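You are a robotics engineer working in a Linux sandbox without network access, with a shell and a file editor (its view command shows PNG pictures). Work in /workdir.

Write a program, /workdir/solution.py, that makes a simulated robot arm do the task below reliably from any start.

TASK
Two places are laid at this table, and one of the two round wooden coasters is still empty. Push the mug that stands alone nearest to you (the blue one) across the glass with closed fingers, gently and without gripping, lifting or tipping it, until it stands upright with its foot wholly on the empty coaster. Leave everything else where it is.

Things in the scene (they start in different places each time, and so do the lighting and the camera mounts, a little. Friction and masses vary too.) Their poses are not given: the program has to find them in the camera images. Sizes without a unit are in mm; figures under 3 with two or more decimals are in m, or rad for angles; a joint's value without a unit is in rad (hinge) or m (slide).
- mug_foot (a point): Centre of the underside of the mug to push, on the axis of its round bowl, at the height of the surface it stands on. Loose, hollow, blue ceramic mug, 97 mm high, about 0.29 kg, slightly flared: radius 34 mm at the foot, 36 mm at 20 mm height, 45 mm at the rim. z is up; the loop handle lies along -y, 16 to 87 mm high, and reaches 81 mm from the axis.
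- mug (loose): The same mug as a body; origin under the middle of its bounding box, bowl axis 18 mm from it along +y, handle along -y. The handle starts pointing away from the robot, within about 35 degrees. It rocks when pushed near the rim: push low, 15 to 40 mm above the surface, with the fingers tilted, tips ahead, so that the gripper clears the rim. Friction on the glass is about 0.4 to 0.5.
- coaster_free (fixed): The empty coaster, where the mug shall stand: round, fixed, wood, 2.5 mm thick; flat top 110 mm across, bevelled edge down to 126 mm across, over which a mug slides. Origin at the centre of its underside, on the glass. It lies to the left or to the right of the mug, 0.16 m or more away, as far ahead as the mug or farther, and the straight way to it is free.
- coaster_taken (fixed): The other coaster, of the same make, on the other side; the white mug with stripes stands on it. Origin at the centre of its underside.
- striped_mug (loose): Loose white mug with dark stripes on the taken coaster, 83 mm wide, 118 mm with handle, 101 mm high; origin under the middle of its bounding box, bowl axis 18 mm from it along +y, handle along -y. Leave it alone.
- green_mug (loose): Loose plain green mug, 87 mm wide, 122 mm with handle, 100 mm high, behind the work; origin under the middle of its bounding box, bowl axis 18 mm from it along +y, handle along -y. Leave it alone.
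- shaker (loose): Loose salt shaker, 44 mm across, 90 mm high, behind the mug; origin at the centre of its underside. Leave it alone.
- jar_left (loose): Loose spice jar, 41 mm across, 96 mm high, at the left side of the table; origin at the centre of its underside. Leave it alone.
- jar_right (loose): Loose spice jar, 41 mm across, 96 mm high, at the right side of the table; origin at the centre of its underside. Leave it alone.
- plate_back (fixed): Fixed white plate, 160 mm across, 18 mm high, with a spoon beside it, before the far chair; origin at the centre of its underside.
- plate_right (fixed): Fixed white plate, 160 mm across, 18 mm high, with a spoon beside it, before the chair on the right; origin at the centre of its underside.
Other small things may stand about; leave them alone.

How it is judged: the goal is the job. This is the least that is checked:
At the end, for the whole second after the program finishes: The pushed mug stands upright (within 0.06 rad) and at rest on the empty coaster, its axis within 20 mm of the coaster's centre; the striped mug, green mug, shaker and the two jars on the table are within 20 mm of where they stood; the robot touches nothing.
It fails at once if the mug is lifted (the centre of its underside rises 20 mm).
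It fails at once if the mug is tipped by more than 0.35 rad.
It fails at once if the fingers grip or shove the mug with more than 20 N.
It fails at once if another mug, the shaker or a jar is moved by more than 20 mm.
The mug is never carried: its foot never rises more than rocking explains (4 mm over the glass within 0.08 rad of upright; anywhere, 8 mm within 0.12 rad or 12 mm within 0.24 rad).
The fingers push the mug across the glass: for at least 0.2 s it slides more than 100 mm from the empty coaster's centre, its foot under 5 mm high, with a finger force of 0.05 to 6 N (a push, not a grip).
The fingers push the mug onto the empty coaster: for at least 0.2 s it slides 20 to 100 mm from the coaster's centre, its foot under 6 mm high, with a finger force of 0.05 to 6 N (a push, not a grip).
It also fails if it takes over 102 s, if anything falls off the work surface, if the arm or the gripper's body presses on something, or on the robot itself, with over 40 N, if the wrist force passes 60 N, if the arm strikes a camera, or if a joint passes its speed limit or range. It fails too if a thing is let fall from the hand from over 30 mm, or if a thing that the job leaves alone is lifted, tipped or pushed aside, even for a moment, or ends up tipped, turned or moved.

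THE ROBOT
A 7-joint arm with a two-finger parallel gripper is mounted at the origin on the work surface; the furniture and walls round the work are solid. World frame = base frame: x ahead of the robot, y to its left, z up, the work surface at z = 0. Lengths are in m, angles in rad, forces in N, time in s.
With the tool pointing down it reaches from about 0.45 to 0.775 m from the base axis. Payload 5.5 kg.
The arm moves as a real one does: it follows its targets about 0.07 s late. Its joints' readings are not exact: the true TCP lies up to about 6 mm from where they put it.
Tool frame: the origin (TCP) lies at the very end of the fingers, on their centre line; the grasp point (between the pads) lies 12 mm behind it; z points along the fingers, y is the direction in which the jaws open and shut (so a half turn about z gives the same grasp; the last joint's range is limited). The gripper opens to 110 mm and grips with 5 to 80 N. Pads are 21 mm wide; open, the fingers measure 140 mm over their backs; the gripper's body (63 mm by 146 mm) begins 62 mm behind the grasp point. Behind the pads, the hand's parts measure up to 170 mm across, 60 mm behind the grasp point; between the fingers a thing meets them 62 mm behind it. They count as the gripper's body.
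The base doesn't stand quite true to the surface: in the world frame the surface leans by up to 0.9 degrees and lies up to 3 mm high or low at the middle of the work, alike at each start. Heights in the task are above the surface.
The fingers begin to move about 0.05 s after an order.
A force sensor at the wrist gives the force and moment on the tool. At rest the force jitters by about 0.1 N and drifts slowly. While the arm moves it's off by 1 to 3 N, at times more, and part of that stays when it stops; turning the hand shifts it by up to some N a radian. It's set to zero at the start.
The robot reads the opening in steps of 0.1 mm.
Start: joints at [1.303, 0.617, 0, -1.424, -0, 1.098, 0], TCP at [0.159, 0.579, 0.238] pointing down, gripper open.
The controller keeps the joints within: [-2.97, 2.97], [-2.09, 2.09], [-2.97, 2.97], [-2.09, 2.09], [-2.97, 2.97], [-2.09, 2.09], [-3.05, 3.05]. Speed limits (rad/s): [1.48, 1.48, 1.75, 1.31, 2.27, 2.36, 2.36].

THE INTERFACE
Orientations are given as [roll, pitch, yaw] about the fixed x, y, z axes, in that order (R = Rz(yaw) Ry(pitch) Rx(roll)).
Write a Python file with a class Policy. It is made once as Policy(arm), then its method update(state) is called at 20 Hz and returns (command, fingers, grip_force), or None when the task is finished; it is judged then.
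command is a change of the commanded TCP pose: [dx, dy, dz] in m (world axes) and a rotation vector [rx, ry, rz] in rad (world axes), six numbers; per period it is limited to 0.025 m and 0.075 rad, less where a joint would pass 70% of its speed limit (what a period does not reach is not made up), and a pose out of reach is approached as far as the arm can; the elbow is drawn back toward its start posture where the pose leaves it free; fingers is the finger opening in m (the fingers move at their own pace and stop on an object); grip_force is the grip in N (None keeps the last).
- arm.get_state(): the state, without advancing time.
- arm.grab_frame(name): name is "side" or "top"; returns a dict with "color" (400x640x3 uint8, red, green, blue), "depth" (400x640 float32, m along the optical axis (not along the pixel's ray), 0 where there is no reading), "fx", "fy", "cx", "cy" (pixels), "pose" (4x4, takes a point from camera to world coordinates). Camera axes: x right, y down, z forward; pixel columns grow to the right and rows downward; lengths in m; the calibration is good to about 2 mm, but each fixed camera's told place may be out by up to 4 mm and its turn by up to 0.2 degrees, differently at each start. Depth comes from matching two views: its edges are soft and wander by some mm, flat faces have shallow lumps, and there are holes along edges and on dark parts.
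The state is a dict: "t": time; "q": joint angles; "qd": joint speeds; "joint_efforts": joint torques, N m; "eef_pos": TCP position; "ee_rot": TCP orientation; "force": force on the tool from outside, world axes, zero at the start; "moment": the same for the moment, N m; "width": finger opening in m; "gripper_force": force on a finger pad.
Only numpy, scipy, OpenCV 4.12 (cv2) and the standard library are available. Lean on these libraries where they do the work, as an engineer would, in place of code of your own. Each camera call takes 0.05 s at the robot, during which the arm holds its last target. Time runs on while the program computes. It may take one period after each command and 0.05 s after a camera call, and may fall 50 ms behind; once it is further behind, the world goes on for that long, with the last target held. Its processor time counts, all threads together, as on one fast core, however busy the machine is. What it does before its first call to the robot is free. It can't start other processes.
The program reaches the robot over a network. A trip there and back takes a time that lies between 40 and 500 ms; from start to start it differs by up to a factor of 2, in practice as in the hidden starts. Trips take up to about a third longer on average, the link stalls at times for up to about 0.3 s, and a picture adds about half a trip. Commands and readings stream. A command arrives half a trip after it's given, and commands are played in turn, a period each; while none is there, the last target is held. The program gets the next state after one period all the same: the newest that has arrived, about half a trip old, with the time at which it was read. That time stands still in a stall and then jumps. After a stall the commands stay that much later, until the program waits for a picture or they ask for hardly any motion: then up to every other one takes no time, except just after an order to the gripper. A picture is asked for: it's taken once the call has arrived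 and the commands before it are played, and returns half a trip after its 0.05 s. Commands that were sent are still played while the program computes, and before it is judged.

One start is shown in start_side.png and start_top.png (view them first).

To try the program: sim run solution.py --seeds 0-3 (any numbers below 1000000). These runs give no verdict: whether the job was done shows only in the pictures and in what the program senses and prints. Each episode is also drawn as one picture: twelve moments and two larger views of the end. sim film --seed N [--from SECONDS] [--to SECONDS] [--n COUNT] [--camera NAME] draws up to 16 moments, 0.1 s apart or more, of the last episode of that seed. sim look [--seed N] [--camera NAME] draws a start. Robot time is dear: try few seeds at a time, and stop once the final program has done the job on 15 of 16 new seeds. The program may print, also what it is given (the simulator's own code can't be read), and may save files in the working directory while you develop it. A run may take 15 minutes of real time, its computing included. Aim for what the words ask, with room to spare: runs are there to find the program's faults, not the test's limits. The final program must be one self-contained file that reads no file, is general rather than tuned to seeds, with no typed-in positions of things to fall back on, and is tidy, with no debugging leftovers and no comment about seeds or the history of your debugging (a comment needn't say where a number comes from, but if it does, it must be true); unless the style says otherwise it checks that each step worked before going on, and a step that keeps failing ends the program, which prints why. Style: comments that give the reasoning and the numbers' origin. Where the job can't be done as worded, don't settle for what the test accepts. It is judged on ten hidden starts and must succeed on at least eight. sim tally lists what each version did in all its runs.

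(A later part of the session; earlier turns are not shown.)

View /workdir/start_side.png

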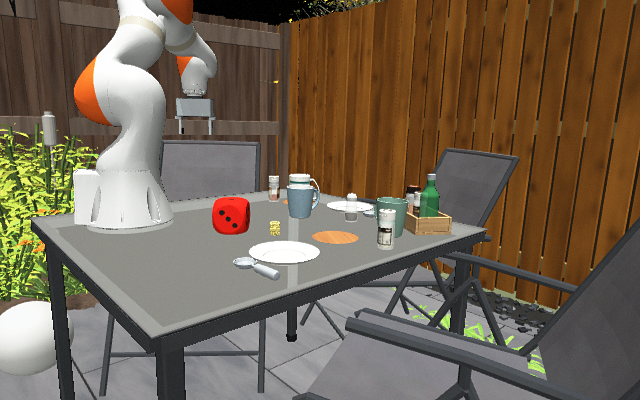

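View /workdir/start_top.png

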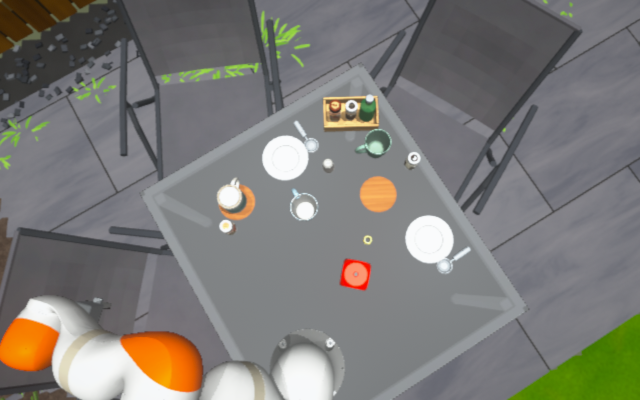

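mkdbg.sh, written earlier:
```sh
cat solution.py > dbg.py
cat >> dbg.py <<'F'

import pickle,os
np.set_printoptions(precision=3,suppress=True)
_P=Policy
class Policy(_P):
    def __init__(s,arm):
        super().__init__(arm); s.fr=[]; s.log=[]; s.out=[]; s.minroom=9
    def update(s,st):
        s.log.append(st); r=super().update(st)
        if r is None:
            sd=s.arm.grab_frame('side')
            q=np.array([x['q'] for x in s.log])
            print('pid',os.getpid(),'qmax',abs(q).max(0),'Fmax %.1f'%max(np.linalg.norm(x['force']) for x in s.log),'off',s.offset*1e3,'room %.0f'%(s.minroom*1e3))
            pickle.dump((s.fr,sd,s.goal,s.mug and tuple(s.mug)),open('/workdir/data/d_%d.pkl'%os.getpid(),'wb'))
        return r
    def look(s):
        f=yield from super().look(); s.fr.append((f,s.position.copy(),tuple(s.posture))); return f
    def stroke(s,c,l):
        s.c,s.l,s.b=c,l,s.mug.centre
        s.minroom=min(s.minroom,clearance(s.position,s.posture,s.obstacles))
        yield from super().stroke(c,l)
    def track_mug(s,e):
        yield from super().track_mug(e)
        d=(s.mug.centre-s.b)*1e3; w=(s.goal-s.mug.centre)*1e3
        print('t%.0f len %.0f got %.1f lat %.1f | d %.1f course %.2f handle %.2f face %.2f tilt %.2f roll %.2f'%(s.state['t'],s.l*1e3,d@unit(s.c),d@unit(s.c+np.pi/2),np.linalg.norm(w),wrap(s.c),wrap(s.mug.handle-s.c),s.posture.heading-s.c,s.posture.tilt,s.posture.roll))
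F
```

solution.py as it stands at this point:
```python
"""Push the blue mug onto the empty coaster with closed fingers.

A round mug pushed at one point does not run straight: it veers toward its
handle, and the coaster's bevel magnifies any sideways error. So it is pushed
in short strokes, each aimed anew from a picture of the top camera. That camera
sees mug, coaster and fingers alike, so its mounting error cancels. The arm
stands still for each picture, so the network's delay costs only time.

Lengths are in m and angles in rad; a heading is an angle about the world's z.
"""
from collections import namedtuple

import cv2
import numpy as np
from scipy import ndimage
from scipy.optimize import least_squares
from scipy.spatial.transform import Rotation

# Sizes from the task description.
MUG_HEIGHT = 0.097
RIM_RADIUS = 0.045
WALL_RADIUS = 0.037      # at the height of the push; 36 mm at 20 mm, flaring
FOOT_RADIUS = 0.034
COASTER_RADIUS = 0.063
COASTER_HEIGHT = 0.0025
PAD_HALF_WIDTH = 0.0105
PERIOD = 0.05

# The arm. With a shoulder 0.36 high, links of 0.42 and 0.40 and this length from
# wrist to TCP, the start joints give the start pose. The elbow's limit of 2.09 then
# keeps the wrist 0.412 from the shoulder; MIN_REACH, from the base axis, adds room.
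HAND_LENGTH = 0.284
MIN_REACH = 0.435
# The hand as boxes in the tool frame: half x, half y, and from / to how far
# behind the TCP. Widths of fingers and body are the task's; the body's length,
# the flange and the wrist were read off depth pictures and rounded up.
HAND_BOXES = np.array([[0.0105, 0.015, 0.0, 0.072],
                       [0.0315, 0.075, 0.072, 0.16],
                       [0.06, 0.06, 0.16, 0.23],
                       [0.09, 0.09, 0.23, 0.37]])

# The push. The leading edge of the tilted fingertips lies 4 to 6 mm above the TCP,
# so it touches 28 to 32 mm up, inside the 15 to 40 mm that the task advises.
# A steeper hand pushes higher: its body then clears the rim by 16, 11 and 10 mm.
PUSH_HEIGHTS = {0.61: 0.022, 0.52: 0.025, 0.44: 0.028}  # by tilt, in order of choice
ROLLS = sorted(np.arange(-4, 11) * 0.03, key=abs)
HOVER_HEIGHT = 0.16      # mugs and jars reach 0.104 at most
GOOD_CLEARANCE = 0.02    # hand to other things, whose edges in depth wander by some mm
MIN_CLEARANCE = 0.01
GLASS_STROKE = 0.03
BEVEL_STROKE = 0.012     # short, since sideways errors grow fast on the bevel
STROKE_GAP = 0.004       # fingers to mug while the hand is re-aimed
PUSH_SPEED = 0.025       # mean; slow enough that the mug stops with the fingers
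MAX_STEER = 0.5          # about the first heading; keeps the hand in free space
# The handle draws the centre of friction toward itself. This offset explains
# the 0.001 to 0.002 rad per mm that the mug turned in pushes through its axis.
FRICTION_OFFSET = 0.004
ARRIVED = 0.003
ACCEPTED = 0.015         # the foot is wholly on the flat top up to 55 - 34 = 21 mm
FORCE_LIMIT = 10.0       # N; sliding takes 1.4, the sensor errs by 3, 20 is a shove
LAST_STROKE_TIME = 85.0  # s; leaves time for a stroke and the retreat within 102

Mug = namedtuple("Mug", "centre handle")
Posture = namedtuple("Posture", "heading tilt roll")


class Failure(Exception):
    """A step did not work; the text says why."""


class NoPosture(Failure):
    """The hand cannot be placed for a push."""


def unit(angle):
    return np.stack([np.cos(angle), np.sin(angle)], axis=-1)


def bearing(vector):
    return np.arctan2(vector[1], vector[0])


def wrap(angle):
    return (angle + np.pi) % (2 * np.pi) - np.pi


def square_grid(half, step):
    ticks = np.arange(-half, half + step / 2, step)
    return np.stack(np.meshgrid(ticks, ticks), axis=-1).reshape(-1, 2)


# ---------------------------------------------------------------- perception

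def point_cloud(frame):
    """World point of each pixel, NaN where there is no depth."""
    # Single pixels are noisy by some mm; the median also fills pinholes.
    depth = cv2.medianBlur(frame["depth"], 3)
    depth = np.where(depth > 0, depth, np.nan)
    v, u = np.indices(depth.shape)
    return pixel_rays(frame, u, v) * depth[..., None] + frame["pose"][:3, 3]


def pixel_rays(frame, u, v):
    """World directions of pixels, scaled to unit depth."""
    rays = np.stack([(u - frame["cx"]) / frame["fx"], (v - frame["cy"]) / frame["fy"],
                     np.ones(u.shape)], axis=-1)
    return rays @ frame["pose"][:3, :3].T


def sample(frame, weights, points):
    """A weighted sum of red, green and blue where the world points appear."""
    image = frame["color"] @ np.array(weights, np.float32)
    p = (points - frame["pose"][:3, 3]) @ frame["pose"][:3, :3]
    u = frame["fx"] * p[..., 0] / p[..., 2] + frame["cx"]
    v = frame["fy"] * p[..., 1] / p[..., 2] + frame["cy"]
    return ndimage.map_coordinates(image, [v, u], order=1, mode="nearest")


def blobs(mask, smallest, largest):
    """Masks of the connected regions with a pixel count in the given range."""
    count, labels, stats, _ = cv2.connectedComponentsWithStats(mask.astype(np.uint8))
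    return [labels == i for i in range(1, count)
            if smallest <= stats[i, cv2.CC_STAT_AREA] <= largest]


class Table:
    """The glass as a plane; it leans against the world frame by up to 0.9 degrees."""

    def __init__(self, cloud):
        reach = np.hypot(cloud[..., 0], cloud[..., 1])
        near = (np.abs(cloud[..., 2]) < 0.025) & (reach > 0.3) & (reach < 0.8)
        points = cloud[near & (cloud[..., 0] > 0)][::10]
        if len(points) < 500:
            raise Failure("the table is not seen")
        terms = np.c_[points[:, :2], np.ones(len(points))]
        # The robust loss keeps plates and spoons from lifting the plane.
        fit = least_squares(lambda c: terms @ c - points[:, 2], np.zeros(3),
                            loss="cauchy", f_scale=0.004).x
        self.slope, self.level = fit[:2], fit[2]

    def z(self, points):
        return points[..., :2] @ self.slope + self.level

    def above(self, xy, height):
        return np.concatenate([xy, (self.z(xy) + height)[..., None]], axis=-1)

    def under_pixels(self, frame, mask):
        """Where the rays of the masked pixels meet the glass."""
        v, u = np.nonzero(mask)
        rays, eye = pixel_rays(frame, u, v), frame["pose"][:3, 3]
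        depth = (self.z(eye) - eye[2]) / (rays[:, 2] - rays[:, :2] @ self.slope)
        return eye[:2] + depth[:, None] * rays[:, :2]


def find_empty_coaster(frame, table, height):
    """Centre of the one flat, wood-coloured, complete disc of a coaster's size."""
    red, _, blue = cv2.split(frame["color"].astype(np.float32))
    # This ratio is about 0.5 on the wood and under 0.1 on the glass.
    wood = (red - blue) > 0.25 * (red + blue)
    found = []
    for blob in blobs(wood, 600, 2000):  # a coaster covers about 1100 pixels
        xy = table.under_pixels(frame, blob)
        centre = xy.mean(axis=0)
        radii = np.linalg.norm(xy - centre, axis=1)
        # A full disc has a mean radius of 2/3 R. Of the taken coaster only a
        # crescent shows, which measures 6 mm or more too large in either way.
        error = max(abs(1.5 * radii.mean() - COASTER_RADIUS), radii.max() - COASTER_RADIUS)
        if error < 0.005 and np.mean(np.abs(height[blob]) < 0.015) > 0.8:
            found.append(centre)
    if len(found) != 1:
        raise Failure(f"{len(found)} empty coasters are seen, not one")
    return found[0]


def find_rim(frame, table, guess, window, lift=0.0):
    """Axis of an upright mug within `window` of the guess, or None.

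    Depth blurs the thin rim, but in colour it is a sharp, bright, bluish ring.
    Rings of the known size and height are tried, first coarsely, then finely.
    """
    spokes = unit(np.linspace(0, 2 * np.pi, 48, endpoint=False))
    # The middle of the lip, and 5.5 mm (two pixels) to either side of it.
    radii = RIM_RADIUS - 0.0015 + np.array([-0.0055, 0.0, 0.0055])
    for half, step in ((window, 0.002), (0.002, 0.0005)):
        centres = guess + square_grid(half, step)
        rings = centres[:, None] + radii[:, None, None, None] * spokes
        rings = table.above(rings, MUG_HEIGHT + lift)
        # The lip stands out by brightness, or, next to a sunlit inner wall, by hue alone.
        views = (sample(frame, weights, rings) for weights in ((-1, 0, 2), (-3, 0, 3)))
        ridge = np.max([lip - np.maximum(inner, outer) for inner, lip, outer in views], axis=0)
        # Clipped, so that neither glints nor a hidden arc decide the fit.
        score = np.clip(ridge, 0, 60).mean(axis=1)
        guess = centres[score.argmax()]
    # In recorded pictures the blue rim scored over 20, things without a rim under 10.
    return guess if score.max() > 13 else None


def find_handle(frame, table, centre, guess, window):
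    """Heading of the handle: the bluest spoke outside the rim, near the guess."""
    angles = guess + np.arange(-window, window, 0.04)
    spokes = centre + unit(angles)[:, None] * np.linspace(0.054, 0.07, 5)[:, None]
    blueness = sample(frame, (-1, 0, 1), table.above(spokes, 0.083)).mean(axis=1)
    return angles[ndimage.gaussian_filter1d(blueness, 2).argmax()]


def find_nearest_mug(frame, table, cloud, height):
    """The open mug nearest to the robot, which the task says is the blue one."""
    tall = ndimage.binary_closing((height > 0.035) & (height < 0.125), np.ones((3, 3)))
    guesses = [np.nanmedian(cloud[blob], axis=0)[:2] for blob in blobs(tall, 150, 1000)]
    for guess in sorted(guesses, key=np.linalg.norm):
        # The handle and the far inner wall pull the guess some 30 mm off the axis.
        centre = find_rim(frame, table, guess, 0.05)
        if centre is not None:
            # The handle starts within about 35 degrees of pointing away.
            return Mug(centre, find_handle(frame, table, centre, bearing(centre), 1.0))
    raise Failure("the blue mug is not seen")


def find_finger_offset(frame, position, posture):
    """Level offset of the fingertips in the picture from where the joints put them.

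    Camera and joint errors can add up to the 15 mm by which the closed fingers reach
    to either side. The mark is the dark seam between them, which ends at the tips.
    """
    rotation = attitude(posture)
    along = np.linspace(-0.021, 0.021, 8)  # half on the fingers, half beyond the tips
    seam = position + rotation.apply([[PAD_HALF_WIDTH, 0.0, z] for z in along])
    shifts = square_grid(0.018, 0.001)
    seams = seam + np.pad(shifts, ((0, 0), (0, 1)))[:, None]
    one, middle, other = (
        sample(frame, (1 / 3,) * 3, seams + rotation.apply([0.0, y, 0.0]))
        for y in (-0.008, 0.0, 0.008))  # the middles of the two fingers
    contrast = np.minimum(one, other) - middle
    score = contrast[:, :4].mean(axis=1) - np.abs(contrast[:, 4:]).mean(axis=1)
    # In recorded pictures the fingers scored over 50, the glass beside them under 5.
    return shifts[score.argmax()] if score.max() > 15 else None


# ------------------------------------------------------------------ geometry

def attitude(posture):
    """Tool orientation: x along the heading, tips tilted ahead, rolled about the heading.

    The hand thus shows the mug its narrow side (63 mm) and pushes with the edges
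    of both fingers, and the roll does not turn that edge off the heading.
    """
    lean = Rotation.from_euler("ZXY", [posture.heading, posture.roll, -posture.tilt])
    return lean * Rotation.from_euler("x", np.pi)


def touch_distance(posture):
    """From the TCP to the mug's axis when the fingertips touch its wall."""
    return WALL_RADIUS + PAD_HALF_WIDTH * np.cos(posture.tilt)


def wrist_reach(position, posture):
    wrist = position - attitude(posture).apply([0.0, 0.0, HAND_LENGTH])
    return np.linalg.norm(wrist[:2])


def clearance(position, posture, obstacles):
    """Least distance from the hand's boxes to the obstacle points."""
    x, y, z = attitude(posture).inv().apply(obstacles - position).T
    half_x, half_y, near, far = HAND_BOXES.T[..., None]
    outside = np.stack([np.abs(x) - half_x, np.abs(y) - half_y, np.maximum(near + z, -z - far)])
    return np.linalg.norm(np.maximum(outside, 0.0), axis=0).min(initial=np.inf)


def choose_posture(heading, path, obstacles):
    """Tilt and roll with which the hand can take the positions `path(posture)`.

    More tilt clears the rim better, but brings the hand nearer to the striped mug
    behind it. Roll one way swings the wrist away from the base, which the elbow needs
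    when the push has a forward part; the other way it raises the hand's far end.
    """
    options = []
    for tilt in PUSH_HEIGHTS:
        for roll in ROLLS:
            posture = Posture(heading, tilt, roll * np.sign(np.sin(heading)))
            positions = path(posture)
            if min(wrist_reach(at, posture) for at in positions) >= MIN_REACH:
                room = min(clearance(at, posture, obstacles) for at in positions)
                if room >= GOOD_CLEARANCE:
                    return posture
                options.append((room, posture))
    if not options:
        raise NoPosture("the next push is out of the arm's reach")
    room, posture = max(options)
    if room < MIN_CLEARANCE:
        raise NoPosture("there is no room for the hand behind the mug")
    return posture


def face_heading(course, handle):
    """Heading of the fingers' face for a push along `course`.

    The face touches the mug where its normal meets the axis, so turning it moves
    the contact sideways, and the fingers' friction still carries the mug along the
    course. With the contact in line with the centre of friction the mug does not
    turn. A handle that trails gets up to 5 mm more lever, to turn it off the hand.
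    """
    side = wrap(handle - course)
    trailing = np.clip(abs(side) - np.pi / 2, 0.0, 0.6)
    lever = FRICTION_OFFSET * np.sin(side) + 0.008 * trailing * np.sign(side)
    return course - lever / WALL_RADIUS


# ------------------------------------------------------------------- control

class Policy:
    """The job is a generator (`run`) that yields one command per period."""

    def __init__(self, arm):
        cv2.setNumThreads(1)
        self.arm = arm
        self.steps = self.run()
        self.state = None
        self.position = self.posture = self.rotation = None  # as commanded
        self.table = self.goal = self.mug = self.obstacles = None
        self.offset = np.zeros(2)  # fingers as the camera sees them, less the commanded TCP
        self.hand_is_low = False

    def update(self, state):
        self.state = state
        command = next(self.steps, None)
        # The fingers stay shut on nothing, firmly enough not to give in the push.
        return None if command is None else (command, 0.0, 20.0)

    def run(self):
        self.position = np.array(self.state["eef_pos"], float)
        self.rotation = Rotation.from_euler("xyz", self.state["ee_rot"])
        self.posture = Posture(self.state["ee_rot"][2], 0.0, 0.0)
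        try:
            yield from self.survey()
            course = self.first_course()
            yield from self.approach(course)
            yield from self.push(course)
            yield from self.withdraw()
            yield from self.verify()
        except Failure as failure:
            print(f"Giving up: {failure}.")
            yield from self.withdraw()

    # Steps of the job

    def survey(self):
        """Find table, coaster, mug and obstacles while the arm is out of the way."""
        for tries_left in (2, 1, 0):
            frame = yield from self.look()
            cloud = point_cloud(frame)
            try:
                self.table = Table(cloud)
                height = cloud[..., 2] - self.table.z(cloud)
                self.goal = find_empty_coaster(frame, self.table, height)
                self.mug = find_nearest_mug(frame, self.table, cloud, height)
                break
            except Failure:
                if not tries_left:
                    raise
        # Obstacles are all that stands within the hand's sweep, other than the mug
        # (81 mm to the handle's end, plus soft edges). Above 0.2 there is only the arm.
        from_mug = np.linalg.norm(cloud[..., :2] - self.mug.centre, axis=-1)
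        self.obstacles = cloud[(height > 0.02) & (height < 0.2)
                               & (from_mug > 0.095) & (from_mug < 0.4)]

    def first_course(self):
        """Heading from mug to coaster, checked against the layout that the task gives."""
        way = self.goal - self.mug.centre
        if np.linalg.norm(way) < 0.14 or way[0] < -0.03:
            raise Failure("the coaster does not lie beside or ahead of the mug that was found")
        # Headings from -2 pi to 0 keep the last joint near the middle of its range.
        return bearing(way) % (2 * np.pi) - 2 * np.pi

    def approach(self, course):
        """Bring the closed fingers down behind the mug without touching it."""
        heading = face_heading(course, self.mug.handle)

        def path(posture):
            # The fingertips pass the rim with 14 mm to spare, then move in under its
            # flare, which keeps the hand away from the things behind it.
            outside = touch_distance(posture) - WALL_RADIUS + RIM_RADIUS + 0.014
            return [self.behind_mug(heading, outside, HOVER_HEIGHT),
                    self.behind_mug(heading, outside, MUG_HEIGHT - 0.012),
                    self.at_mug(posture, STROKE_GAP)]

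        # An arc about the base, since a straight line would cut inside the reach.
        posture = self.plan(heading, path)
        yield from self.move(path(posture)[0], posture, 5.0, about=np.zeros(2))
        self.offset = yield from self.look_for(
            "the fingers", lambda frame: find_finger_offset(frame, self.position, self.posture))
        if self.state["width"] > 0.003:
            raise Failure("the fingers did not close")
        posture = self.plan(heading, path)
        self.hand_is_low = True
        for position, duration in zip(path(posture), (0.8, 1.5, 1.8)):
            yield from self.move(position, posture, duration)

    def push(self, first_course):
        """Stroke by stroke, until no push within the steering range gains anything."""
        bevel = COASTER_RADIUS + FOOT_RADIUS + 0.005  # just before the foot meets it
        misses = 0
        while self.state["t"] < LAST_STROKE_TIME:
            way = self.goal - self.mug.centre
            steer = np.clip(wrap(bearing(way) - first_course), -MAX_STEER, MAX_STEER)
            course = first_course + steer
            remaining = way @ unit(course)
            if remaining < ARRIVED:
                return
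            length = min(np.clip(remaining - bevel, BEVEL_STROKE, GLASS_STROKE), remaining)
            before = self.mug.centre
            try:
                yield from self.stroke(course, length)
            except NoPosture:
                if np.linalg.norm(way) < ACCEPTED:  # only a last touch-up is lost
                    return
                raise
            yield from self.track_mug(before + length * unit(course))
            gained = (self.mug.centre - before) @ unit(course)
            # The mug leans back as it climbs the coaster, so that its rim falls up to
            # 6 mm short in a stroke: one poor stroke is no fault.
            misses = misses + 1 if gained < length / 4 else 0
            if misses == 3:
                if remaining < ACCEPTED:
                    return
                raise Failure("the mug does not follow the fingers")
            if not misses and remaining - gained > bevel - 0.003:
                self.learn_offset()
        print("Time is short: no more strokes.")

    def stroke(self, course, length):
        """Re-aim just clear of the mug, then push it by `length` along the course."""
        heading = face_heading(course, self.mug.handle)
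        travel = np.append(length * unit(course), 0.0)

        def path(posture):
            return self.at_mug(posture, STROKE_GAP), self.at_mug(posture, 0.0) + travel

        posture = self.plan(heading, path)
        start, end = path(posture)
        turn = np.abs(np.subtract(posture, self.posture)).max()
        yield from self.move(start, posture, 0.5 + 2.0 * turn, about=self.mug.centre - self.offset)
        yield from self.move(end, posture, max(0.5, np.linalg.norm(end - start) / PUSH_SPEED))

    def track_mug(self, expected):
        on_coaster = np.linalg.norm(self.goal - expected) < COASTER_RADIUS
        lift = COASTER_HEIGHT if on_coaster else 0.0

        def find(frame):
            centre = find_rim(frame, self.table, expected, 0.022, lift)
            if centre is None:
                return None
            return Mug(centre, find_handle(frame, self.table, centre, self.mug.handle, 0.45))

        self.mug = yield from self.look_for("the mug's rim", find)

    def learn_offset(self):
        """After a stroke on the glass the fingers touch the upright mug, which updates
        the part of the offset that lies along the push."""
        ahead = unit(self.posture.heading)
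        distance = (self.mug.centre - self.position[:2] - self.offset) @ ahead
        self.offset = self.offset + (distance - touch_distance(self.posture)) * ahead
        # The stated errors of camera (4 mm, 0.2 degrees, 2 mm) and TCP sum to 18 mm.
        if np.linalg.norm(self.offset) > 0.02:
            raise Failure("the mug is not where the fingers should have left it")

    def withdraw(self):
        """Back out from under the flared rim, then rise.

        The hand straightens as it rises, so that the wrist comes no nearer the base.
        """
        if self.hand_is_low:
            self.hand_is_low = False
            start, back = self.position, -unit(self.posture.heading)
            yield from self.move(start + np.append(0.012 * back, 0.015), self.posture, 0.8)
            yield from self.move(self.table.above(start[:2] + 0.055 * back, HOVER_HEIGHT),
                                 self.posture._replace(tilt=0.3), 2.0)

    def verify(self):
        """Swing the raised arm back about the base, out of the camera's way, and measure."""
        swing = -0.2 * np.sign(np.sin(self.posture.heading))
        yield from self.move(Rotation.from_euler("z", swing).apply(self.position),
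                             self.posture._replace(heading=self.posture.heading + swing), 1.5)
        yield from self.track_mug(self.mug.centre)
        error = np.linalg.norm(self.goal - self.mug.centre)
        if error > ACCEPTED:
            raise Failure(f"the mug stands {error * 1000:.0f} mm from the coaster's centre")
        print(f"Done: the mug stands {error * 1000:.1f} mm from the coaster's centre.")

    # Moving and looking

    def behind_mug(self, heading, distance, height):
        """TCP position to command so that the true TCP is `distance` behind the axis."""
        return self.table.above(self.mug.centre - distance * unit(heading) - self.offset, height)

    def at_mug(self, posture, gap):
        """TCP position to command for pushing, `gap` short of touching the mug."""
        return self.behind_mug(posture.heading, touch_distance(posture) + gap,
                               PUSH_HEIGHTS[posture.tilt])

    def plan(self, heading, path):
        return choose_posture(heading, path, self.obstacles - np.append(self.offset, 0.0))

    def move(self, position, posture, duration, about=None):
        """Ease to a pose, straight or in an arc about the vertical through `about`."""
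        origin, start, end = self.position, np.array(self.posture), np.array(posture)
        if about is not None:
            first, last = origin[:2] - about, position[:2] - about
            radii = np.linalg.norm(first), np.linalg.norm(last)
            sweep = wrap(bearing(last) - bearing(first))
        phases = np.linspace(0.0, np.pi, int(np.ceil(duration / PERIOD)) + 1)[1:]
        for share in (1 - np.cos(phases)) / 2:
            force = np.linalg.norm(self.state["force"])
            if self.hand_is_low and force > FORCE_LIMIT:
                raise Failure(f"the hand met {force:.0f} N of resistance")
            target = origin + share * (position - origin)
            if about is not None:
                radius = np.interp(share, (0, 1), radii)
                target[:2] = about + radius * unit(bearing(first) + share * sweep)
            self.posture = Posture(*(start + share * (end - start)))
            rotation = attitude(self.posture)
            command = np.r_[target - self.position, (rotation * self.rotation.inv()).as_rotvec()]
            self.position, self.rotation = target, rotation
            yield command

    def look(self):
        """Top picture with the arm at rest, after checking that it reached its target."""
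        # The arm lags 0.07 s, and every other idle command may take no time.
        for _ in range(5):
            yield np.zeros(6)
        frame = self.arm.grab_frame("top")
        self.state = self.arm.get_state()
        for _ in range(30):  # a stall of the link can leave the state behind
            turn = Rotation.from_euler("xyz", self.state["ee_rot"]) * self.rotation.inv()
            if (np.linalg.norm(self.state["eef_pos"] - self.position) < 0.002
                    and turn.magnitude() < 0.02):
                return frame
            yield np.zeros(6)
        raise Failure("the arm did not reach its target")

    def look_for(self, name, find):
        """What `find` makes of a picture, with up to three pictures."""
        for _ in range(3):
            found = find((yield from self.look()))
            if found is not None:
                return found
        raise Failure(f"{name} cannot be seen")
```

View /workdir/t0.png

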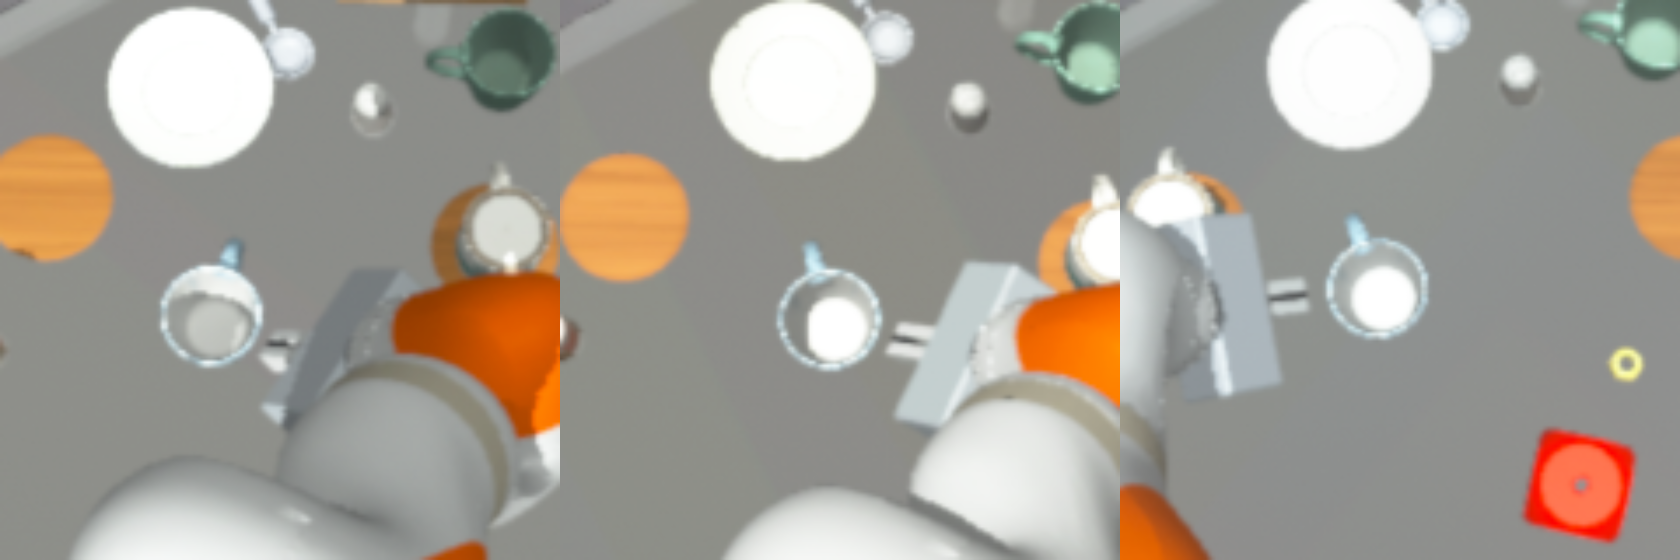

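```bash
cd /workdir; python3 - <<'E'
s=open('solution.py').read()
a='''        # An arc about the base, since a straight line would cut inside the reach.
        posture = self.plan(heading, path)
'''
assert a in s
s=s.replace(a,'''        # Planned for the hover alone, the hand gets its full tilt, which shows the camera
        # most of the fingers. It travels in an arc: a line would cut inside the reach.
        posture = self.plan(heading, lambda option: path(option)[:1])
''')
open('solution.py','w').write(s)
E
sed -n 1,66p solution.py; sed -n '/^class Policy/,$p' solution.py; sim run solution.py --seeds 2000-2007
```

```text
"""Push the blue mug onto the empty coaster with closed fingers.

A round mug pushed at one point does not run straight: it veers toward its
handle, and the coaster's bevel magnifies any sideways error. So it is pushed
in short strokes, each aimed anew from a picture of the top camera. That camera
sees mug, coaster and fingers alike, so its mounting error cancels. The arm
stands still for each picture, so the network's delay costs only time.

Lengths are in m and angles in rad; a heading is an angle about the world's z.
"""
from collections import namedtuple

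import cv2
import numpy as np
from scipy import ndimage
from scipy.optimize import least_squares
from scipy.spatial.transform import Rotation

# Sizes from the task description.
MUG_HEIGHT = 0.097
RIM_RADIUS = 0.045
WALL_RADIUS = 0.037      # at the height of the push; 36 mm at 20 mm, flaring
FOOT_RADIUS = 0.034
COASTER_RADIUS = 0.063
COASTER_HEIGHT = 0.0025
PAD_HALF_WIDTH = 0.0105
PERIOD = 0.05

# The arm. With a shoulder 0.36 high, links of 0.42 and 0.40 and this length from
# wrist to TCP, the start joints give the start pose. The elbow's limit of 2.09 then
# keeps the wrist 0.412 from the shoulder; MIN_REACH, from the base axis, adds room.
HAND_LENGTH = 0.284
MIN_REACH = 0.435
# The hand as boxes in the tool frame: half x, half y, and from / to how far
# behind the TCP. Widths of fingers and body are the task's; the body's length,
# the flange and the wrist were read off depth pictures and rounded up.
HAND_BOXES = np.array([[0.0105, 0.015, 0.0, 0.072],
                       [0.0315, 0.075, 0.072, 0.16],
                       [0.06, 0.06, 0.16, 0.23],
                       [0.09, 0.09, 0.23, 0.37]])

# The push. The leading edge of the tilted fingertips lies 4 to 6 mm above the TCP,
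# so it touches 28 to 32 mm up, inside the 15 to 40 mm that the task advises.
# A steeper hand pushes higher: its body then clears the rim by 16, 11 and 10 mm.
PUSH_HEIGHTS = {0.61: 0.022, 0.52: 0.025, 0.44: 0.028}  # by tilt, in order of choice
ROLLS = sorted(np.arange(-4, 11) * 0.03, key=abs)
HOVER_HEIGHT = 0.16      # mugs and jars reach 0.104 at most
GOOD_CLEARANCE = 0.02    # hand to other things, whose edges in depth wander by some mm
MIN_CLEARANCE = 0.01
GLASS_STROKE = 0.03
BEVEL_STROKE = 0.012     # short, since sideways errors grow fast on the bevel
STROKE_GAP = 0.004       # fingers to mug while the hand is re-aimed
PUSH_SPEED = 0.025       # mean; slow enough that the mug stops with the fingers
MAX_STEER = 0.5          # about the first heading; keeps the hand in free space
# The handle draws the centre of friction toward itself. This offset explains
# the 0.001 to 0.002 rad per mm that the mug turned in pushes through its axis.
FRICTION_OFFSET = 0.004
ARRIVED = 0.003
ACCEPTED = 0.015         # the foot is wholly on the flat top up to 55 - 34 = 21 mm
FORCE_LIMIT = 10.0       # N; sliding takes 1.4, the sensor errs by 3, 20 is a shove
LAST_STROKE_TIME = 85.0  # s; leaves time for a stroke and the retreat within 102

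Mug = namedtuple("Mug", "centre handle")
Posture = namedtuple("Posture", "heading tilt roll")


class Policy:
    """The job is a generator (`run`) that yields one command per period."""

    def __init__(self, arm):
        cv2.setNumThreads(1)
        self.arm = arm
        self.steps = self.run()
        self.state = None
        self.position = self.posture = self.rotation = None  # as commanded
        self.table = self.goal = self.mug = self.obstacles = None
        self.offset = np.zeros(2)  # fingers as the camera sees them, less the commanded TCP
        self.hand_is_low = False

    def update(self, state):
        self.state = state
        command = next(self.steps, None)
        # The fingers stay shut on nothing, firmly enough not to give in the push.
        return None if command is None else (command, 0.0, 20.0)

    def run(self):
        self.position = np.array(self.state["eef_pos"], float)
        self.rotation = Rotation.from_euler("xyz", self.state["ee_rot"])
        self.posture = Posture(self.state["ee_rot"][2], 0.0, 0.0)
        try:
            yield from self.survey()
            course = self.first_course()
            yield from self.approach(course)
            yield from self.push(course)
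            yield from self.withdraw()
            yield from self.verify()
        except Failure as failure:
            print(f"Giving up: {failure}.")
            yield from self.withdraw()

    # Steps of the job

    def survey(self):
        """Find table, coaster, mug and obstacles while the arm is out of the way."""
        for tries_left in (2, 1, 0):
            frame = yield from self.look()
            cloud = point_cloud(frame)
            try:
                self.table = Table(cloud)
                height = cloud[..., 2] - self.table.z(cloud)
                self.goal = find_empty_coaster(frame, self.table, height)
                self.mug = find_nearest_mug(frame, self.table, cloud, height)
                break
            except Failure:
                if not tries_left:
                    raise
        # Obstacles are all that stands within the hand's sweep, other than the mug
        # (81 mm to the handle's end, plus soft edges). Above 0.2 there is only the arm.
        from_mug = np.linalg.norm(cloud[..., :2] - self.mug.centre, axis=-1)
        self.obstacles = cloud[(height > 0.02) & (height < 0.2)
                               & (from_mug > 0.095) & (from_mug < 0.4)]

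    def first_course(self):
        """Heading from mug to coaster, checked against the layout that the task gives."""
        way = self.goal - self.mug.centre
        if np.linalg.norm(way) < 0.14 or way[0] < -0.03:
            raise Failure("the coaster does not lie beside or ahead of the mug that was found")
        # Headings from -2 pi to 0 keep the last joint near the middle of its range.
        return bearing(way) % (2 * np.pi) - 2 * np.pi

    def approach(self, course):
        """Bring the closed fingers down behind the mug without touching it."""
        heading = face_heading(course, self.mug.handle)

        def path(posture):
            # The fingertips pass the rim with 14 mm to spare, then move in under its
            # flare, which keeps the hand away from the things behind it.
            outside = touch_distance(posture) - WALL_RADIUS + RIM_RADIUS + 0.014
            return [self.behind_mug(heading, outside, HOVER_HEIGHT),
                    self.behind_mug(heading, outside, MUG_HEIGHT - 0.012),
                    self.at_mug(posture, STROKE_GAP)]

        # Planned for the hover alone, the hand gets its full tilt, which shows the camera
        # most of the fingers. It travels in an arc: a line would cut inside the reach.
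        posture = self.plan(heading, lambda option: path(option)[:1])
        yield from self.move(path(posture)[0], posture, 5.0, about=np.zeros(2))
        self.offset = yield from self.look_for(
            "the fingers", lambda frame: find_finger_offset(frame, self.position, self.posture))
        if self.state["width"] > 0.003:
            raise Failure("the fingers did not close")
        posture = self.plan(heading, path)
        self.hand_is_low = True
        for position, duration in zip(path(posture), (0.8, 1.5, 1.8)):
            yield from self.move(position, posture, duration)

    def push(self, first_course):
        """Stroke by stroke, until no push within the steering range gains anything."""
        bevel = COASTER_RADIUS + FOOT_RADIUS + 0.005  # just before the foot meets it
        misses = 0
        while self.state["t"] < LAST_STROKE_TIME:
            way = self.goal - self.mug.centre
            steer = np.clip(wrap(bearing(way) - first_course), -MAX_STEER, MAX_STEER)
            course = first_course + steer
            remaining = way @ unit(course)
            if remaining < ARRIVED:
                return
            length = min(np.clip(remaining - bevel, BEVEL_STROKE, GLASS_STROKE), remaining)
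            before = self.mug.centre
            try:
                yield from self.stroke(course, length)
            except NoPosture:
                if np.linalg.norm(way) < ACCEPTED:  # only a last touch-up is lost
                    return
                raise
            yield from self.track_mug(before + length * unit(course))
            gained = (self.mug.centre - before) @ unit(course)
            # The mug leans back as it climbs the coaster, so that its rim falls up to
            # 6 mm short in a stroke: one poor stroke is no fault.
            misses = misses + 1 if gained < length / 4 else 0
            if misses == 3:
                if remaining < ACCEPTED:
                    return
                raise Failure("the mug does not follow the fingers")
            if not misses and remaining - gained > bevel - 0.003:
                self.learn_offset()
        print("Time is short: no more strokes.")

    def stroke(self, course, length):
        """Re-aim just clear of the mug, then push it by `length` along the course."""
        heading = face_heading(course, self.mug.handle)
        travel = np.append(length * unit(course), 0.0)

        def path(posture):
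            return self.at_mug(posture, STROKE_GAP), self.at_mug(posture, 0.0) + travel

        posture = self.plan(heading, path)
        start, end = path(posture)
        turn = np.abs(np.subtract(posture, self.posture)).max()
        yield from self.move(start, posture, 0.5 + 2.0 * turn, about=self.mug.centre - self.offset)
        yield from self.move(end, posture, max(0.5, np.linalg.norm(end - start) / PUSH_SPEED))

    def track_mug(self, expected):
        on_coaster = np.linalg.norm(self.goal - expected) < COASTER_RADIUS
        lift = COASTER_HEIGHT if on_coaster else 0.0

        def find(frame):
            centre = find_rim(frame, self.table, expected, 0.022, lift)
            if centre is None:
                return None
            return Mug(centre, find_handle(frame, self.table, centre, self.mug.handle, 0.45))

        self.mug = yield from self.look_for("the mug's rim", find)

    def learn_offset(self):
        """After a stroke on the glass the fingers touch the upright mug, which updates
        the part of the offset that lies along the push."""
        ahead = unit(self.posture.heading)
        distance = (self.mug.centre - self.position[:2] - self.offset) @ ahead
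        self.offset = self.offset + (distance - touch_distance(self.posture)) * ahead
        # The stated errors of camera (4 mm, 0.2 degrees, 2 mm) and TCP sum to 18 mm.
        if np.linalg.norm(self.offset) > 0.02:
            raise Failure("the mug is not where the fingers should have left it")

    def withdraw(self):
        """Back out from under the flared rim, then rise.

        The hand straightens as it rises, so that the wrist comes no nearer the base.
        """
        if self.hand_is_low:
            self.hand_is_low = False
            start, back = self.position, -unit(self.posture.heading)
            yield from self.move(start + np.append(0.012 * back, 0.015), self.posture, 0.8)
            yield from self.move(self.table.above(start[:2] + 0.055 * back, HOVER_HEIGHT),
                                 self.posture._replace(tilt=0.3), 2.0)

    def verify(self):
        """Swing the raised arm back about the base, out of the camera's way, and measure."""
        swing = -0.2 * np.sign(np.sin(self.posture.heading))
        yield from self.move(Rotation.from_euler("z", swing).apply(self.position),
                             self.posture._replace(heading=self.posture.heading + swing), 1.5)
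        yield from self.track_mug(self.mug.centre)
        error = np.linalg.norm(self.goal - self.mug.centre)
        if error > ACCEPTED:
            raise Failure(f"the mug stands {error * 1000:.0f} mm from the coaster's centre")
        print(f"Done: the mug stands {error * 1000:.1f} mm from the coaster's centre.")

    # Moving and looking

    def behind_mug(self, heading, distance, height):
        """TCP position to command so that the true TCP is `distance` behind the axis."""
        return self.table.above(self.mug.centre - distance * unit(heading) - self.offset, height)

    def at_mug(self, posture, gap):
        """TCP position to command for pushing, `gap` short of touching the mug."""
        return self.behind_mug(posture.heading, touch_distance(posture) + gap,
                               PUSH_HEIGHTS[posture.tilt])

    def plan(self, heading, path):
        return choose_posture(heading, path, self.obstacles - np.append(self.offset, 0.0))

    def move(self, position, posture, duration, about=None):
        """Ease to a pose, straight or in an arc about the vertical through `about`."""
        origin, start, end = self.position, np.array(self.posture), np.array(posture)
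        if about is not None:
            first, last = origin[:2] - about, position[:2] - about
            radii = np.linalg.norm(first), np.linalg.norm(last)
            sweep = wrap(bearing(last) - bearing(first))
        phases = np.linspace(0.0, np.pi, int(np.ceil(duration / PERIOD)) + 1)[1:]
        for share in (1 - np.cos(phases)) / 2:
            force = np.linalg.norm(self.state["force"])
            if self.hand_is_low and force > FORCE_LIMIT:
                raise Failure(f"the hand met {force:.0f} N of resistance")
            target = origin + share * (position - origin)
            if about is not None:
                radius = np.interp(share, (0, 1), radii)
                target[:2] = about + radius * unit(bearing(first) + share * sweep)
            self.posture = Posture(*(start + share * (end - start)))
            rotation = attitude(self.posture)
            command = np.r_[target - self.position, (rotation * self.rotation.inv()).as_rotvec()]
            self.position, self.rotation = target, rotation
            yield command

    def look(self):
        """Top picture with the arm at rest, after checking that it reached its target."""
        # The arm lags 0.07 s, and every other idle command may take no time.
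        for _ in range(5):
            yield np.zeros(6)
        frame = self.arm.grab_frame("top")
        self.state = self.arm.get_state()
        for _ in range(30):  # a stall of the link can leave the state behind
            turn = Rotation.from_euler("xyz", self.state["ee_rot"]) * self.rotation.inv()
            if (np.linalg.norm(self.state["eef_pos"] - self.position) < 0.002
                    and turn.magnitude() < 0.02):
                return frame
            yield np.zeros(6)
        raise Failure("the arm did not reach its target")

    def look_for(self, name, find):
        """What `find` makes of a picture, with up to three pictures."""
        for _ in range(3):
            found = find((yield from self.look()))
            if found is not None:
                return found
        raise Failure(f"{name} cannot be seen")
seed 2000: ran (53.98 s, 0.19 s of it while the program computed)
  peaks (forces smoothed over 0.04 s; joint_speed as a share of its limit): {'wrist_N': 2.34, 'joint_speed': 0.37}
  printed:
    Done: the mug stands 1.1 mm from the coaster's centre.
seed 2001: ran (52.64 s, 0.23 s of it while the program computed)
  peaks (forces smoothed over 0.04 s; joint_speed as a share of its limit): {'wrist_N': 4.22, 'joint_speed': 0.23}
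  printed:
    Done: the mug stands 1.0 mm from the coaster's centre.
seed 2002: ran (52.71 s, 0.23 s of it while the program computed)
  peaks (forces smoothed over 0.04 s; joint_speed as a share of its limit): {'wrist_N': 2.1, 'joint_speed': 0.25}
  printed:
    Done: the mug stands 1.0 mm from the coaster's centre.
seed 2003: ran (57.03 s, 0.18 s of it while the program computed)
  peaks (forces smoothed over 0.04 s; joint_speed as a share of its limit): {'wrist_N': 7.13, 'joint_speed': 0.37}
  printed:
    Done: the mug stands 1.4 mm from the coaster's centre.
seed 2004: ran (52.49 s, 0.19 s of it while the program computed)
  peaks (forces smoothed over 0.04 s; joint_speed as a share of its limit): {'wrist_N': 1.83, 'joint_speed': 0.23}
  printed:
    Done: the mug stands 0.5 mm from the coaster's centre.
seed 2005: ran (58.84 s, 0.18 s of it while the program computed)
  peaks (forces smoothed over 0.04 s; joint_speed as a share of its limit): {'wrist_N': 1.29, 'joint_speed': 0.23}
  printed:
    Done: the mug stands 1.6 mm from the coaster's centre.
seed 2006: ran (62.69 s, 0.19 s of it while the program computed)
  peaks (forces smoothed over 0.04 s; joint_speed as a share of its limit): {'wrist_N': 1.37, 'joint_speed': 0.23}
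  printed:
    Done: the mug stands 1.1 mm from the coaster's centre.
seed 2007: ran (51.24 s, 0.17 s of it while the program computed)
  peaks (forces smoothed over 0.04 s; joint_speed as a share of its limit): {'wrist_N': 2.01, 'joint_speed': 0.36}
  printed:
    Done: the mug stands 2.1 mm from the coaster's centre.
seed 2000 drawn, picture: /workdir/pics/film_27_2000.png
seed 2001 drawn, picture: /workdir/pics/film_27_2001.png
seed 2002 drawn, picture: /workdir/pics/film_27_2002.png
seed 2003 drawn, picture: /workdir/pics/film_27_2003.png
seed 2004 drawn, picture: /workdir/pics/film_27_2004.png
seed 2005 drawn, picture: /workdir/pics/film_27_2005.png
seed 2006 drawn, picture: /workdir/pics/film_27_2006.png
seed 2007 drawn, picture: /workdir/pics/film_27_2007.png
8 run
```

```bash
cd /workdir; sed -i 's/# 6 mm short in a stroke/# 8 mm short in a stroke/; s/Widths of fingers and body are the task.s; the body.s length,/Widths of fingers and body follow the task; the body'"'"'s length,/' solution.py; sim run solution.py --seeds 2008-2015 | grep -v drawn; sim tally; sim film --seed 2003 --from 0 --to 57 --n 2 --camera top
```

```text
seed 2008: ran (57.5 s, 0.18 s of it while the program computed)
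  peaks (forces smoothed over 0.04 s; joint_speed as a share of its limit): {'wrist_N': 2.05, 'joint_speed': 0.26}
  printed:
    Done: the mug stands 0.7 mm from the coaster's centre.
seed 2009: ran (52.13 s, 0.19 s of it while the program computed)
  peaks (forces smoothed over 0.04 s; joint_speed as a share of its limit): {'wrist_N': 5.52, 'joint_speed': 0.37}
  printed:
    Done: the mug stands 1.6 mm from the coaster's centre.
seed 2010: ran (57.62 s, 0.18 s of it while the program computed)
  peaks (forces smoothed over 0.04 s; joint_speed as a share of its limit): {'wrist_N': 2.84, 'joint_speed': 0.37}
  printed:
    Done: the mug stands 1.8 mm from the coaster's centre.
seed 2011: ran (47.48 s, 0.22 s of it while the program computed)
  peaks (forces smoothed over 0.04 s; joint_speed as a share of its limit): {'wrist_N': 1.86, 'joint_speed': 0.36}
  printed:
    Done: the mug stands 1.1 mm from the coaster's centre.
seed 2012: ran (50.98 s, 0.13 s of it while the program computed)
  peaks (forces smoothed over 0.04 s; joint_speed as a share of its limit): {'wrist_N': 1.18, 'joint_speed': 0.24}
  printed:
    Done: the mug stands 0.7 mm from the coaster's centre.
seed 2013: ran (55.25 s, 0.23 s of it while the program computed)
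  peaks (forces smoothed over 0.04 s; joint_speed as a share of its limit): {'wrist_N': 1.36, 'joint_speed': 0.24}
  printed:
    Done: the mug stands 0.5 mm from the coaster's centre.
seed 2014: ran (55.23 s, 0.14 s of it while the program computed)
  peaks (forces smoothed over 0.04 s; joint_speed as a share of its limit): {'wrist_N': 1.32, 'joint_speed': 0.22}
  printed:
    Done: the mug stands 0.7 mm from the coaster's centre.
seed 2015: ran (54.03 s, 0.17 s of it while the program computed)
  peaks (forces smoothed over 0.04 s; joint_speed as a share of its limit): {'wrist_N': 1.36, 'joint_speed': 0.37}
  printed:
    Done: the mug stands 0.6 mm from the coaster's centre.
8 run
version 1, cap.py: 6 runs, on seeds 0-5; peak wrist force 0 N, highest fall 0 mm, largest shift of a thing to be left alone 0 mm
version 2, p1.py: 2 runs, on seeds 1-2; peak wrist force 2 N, highest fall 0 mm, largest shift of a thing to be left alone 0 mm
version 3, dbg.py: 4 runs, on seeds 0-3; peak wrist force 2 N, highest fall 0 mm, largest shift of a thing to be left alone 0 mm
version 4, dbg.py: 4 runs, on seeds 106,111,123,127; peak wrist force 7 N, highest fall 0 mm, largest shift of a thing to be left alone 0 mm
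version 5, dbg.py: 3 runs, on seeds 106,111,127; peak wrist force 7 N, highest fall 0 mm, largest shift of a thing to be left alone 0 mm
version 6, solution.py: 8 runs, on seeds 2000-2007; peak wrist force 7 N, highest fall 0 mm, largest shift of a thing to be left alone 0 mm
version 7, solution.py as it stands: 8 runs, on seeds 2008-2015; peak wrist force 6 N, highest fall 0 mm, largest shift of a thing to be left alone 0 mm
picture: /workdir/pics/part_2_2003.png
```

```bash
cd /workdir; python3 -c "
import cv2,glob,numpy as np
I=[cv2.imread(sorted(glob.glob('pics/film_*_%d.png'%s))[-1]) for s in range(2000,2016)]
I=[np.hstack([i[780:980,150:450],i[850:1000,820:1045].repeat(4,0).repeat(4,1)[::3,::3]]) for i in I]
cv2.imwrite('t0.png',np.vstack([np.hstack(I[k:k+2]) for k in range(0,16,2)]))"; sh mkdbg.sh; sim run dbg.py --seeds 2003 | grep -E 'peaks|pid|Done' | tee o.txt; python3 - <<'E'
import pickle,re,numpy as np
L=pickle.load(open('data/l_%s.pkl'%re.search(r'pid (\d+)',open('o.txt').read())[1],'rb'))
for s in L:
    if np.linalg.norm(s['force'])>3.5: print(round(s['t'],2),s['force'].round(1),s['eef_pos'].round(3))
E
```

View /workdir/t0.png

```text
  peaks (forces smoothed over 0.04 s; joint_speed as a share of its limit): {'wrist_N': 7.42, 'joint_speed': 0.37}
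    Done: the mug stands 1.4 mm from the coaster's centre.
    pid 2312 qmax [1.303 1.061 0.592 1.892 0.766 1.249 1.728] Fmax 9.9 off [-6.136 -3.441] room 35
4.09 [ 0.9 -9.7 -1.5] [0.48  0.169 0.181]
4.2 [-0.1  9.4  0.6] [0.481 0.163 0.18 ]
4.23 [-0.2  4.2  0. ] [0.482 0.158 0.18 ]
```

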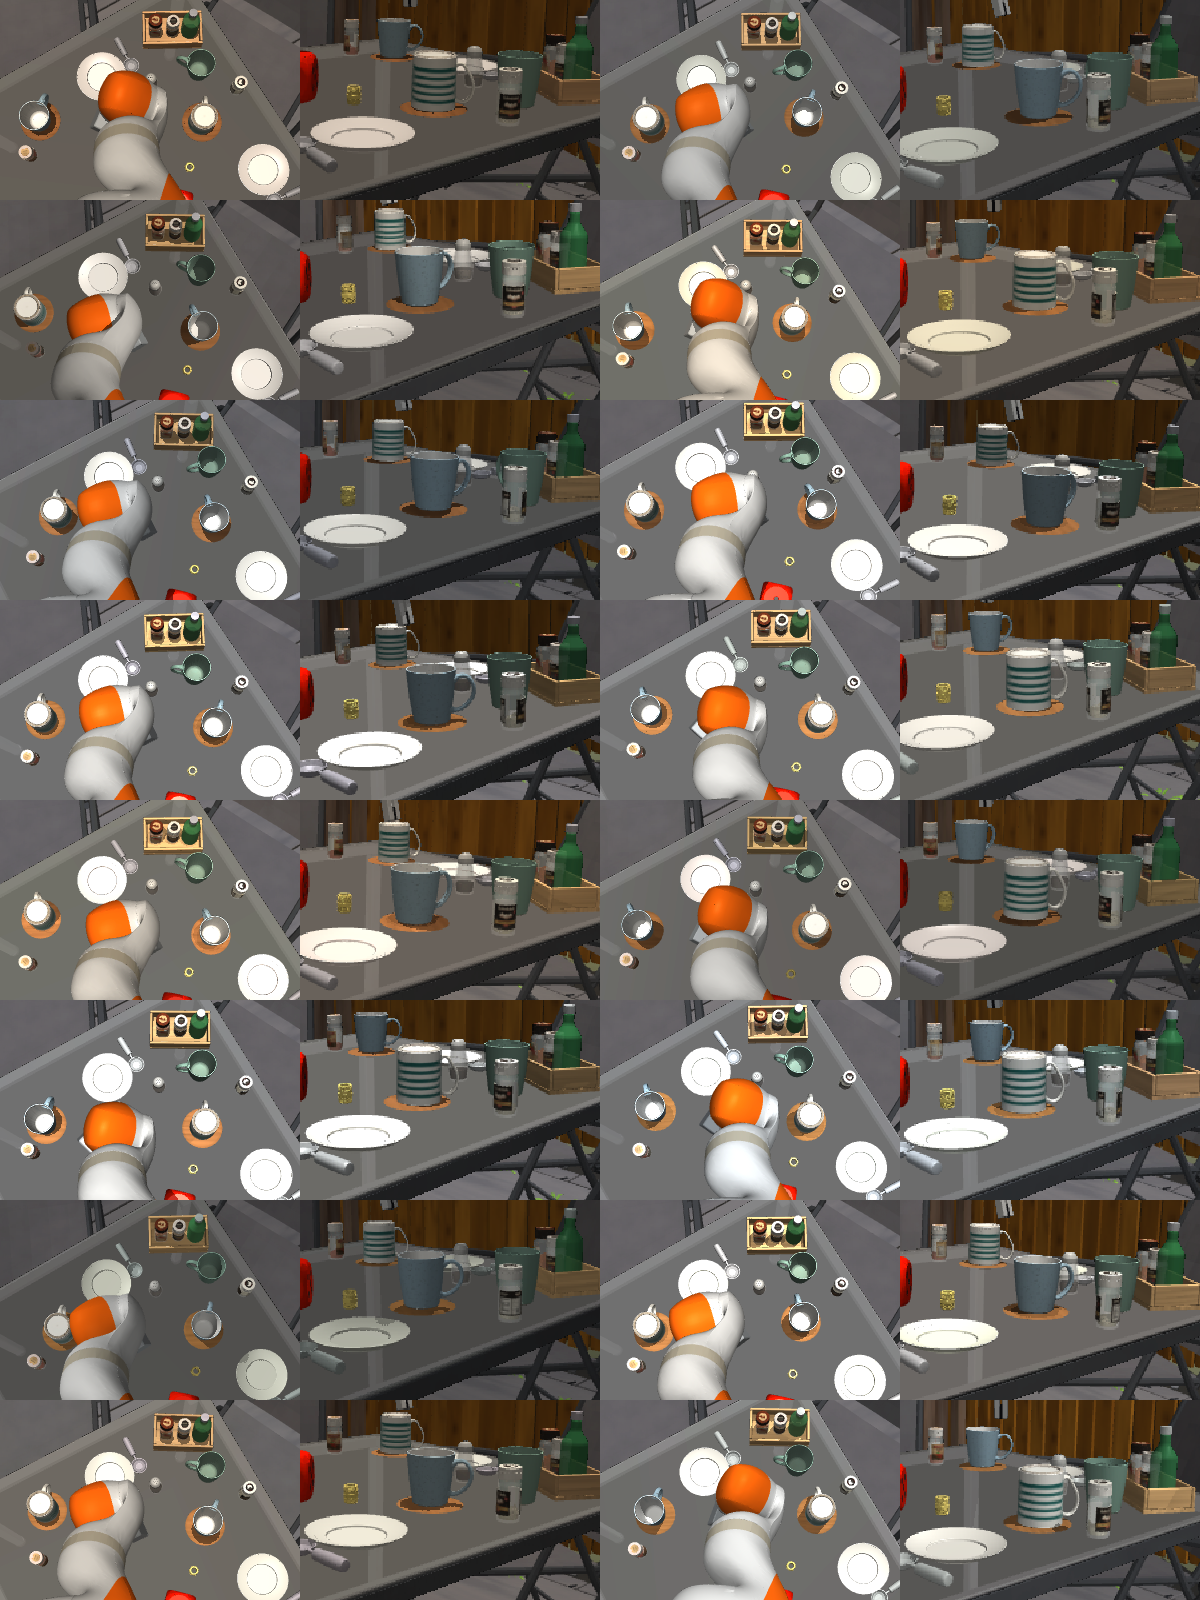

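```bash
cd /workdir; rm -rf data lk __pycache__ cap.py per.py p1.py dbg.py mkdbg.sh k.py t.py t[2-5].py v.py v[2-4].py t[01].png s0.png o.txt; ls; python3 -B -c "import solution"; sim tally | tail -3
```

```text
pics
solution.py
start_side.png
start_top.png
version 6, solution.py: 8 runs, on seeds 2000-2007; peak wrist force 7 N, highest fall 0 mm, largest shift of a thing to be left alone 0 mm
version 7, solution.py as it stands: 8 runs, on seeds 2008-2015; peak wrist force 6 N, highest fall 0 mm, largest shift of a thing to be left alone 0 mm
version 8, dbg.py: 1 runs, on seeds 2003; peak wrist force 7 N, highest fall 0 mm, largest shift of a thing to be left alone 0 mm
```

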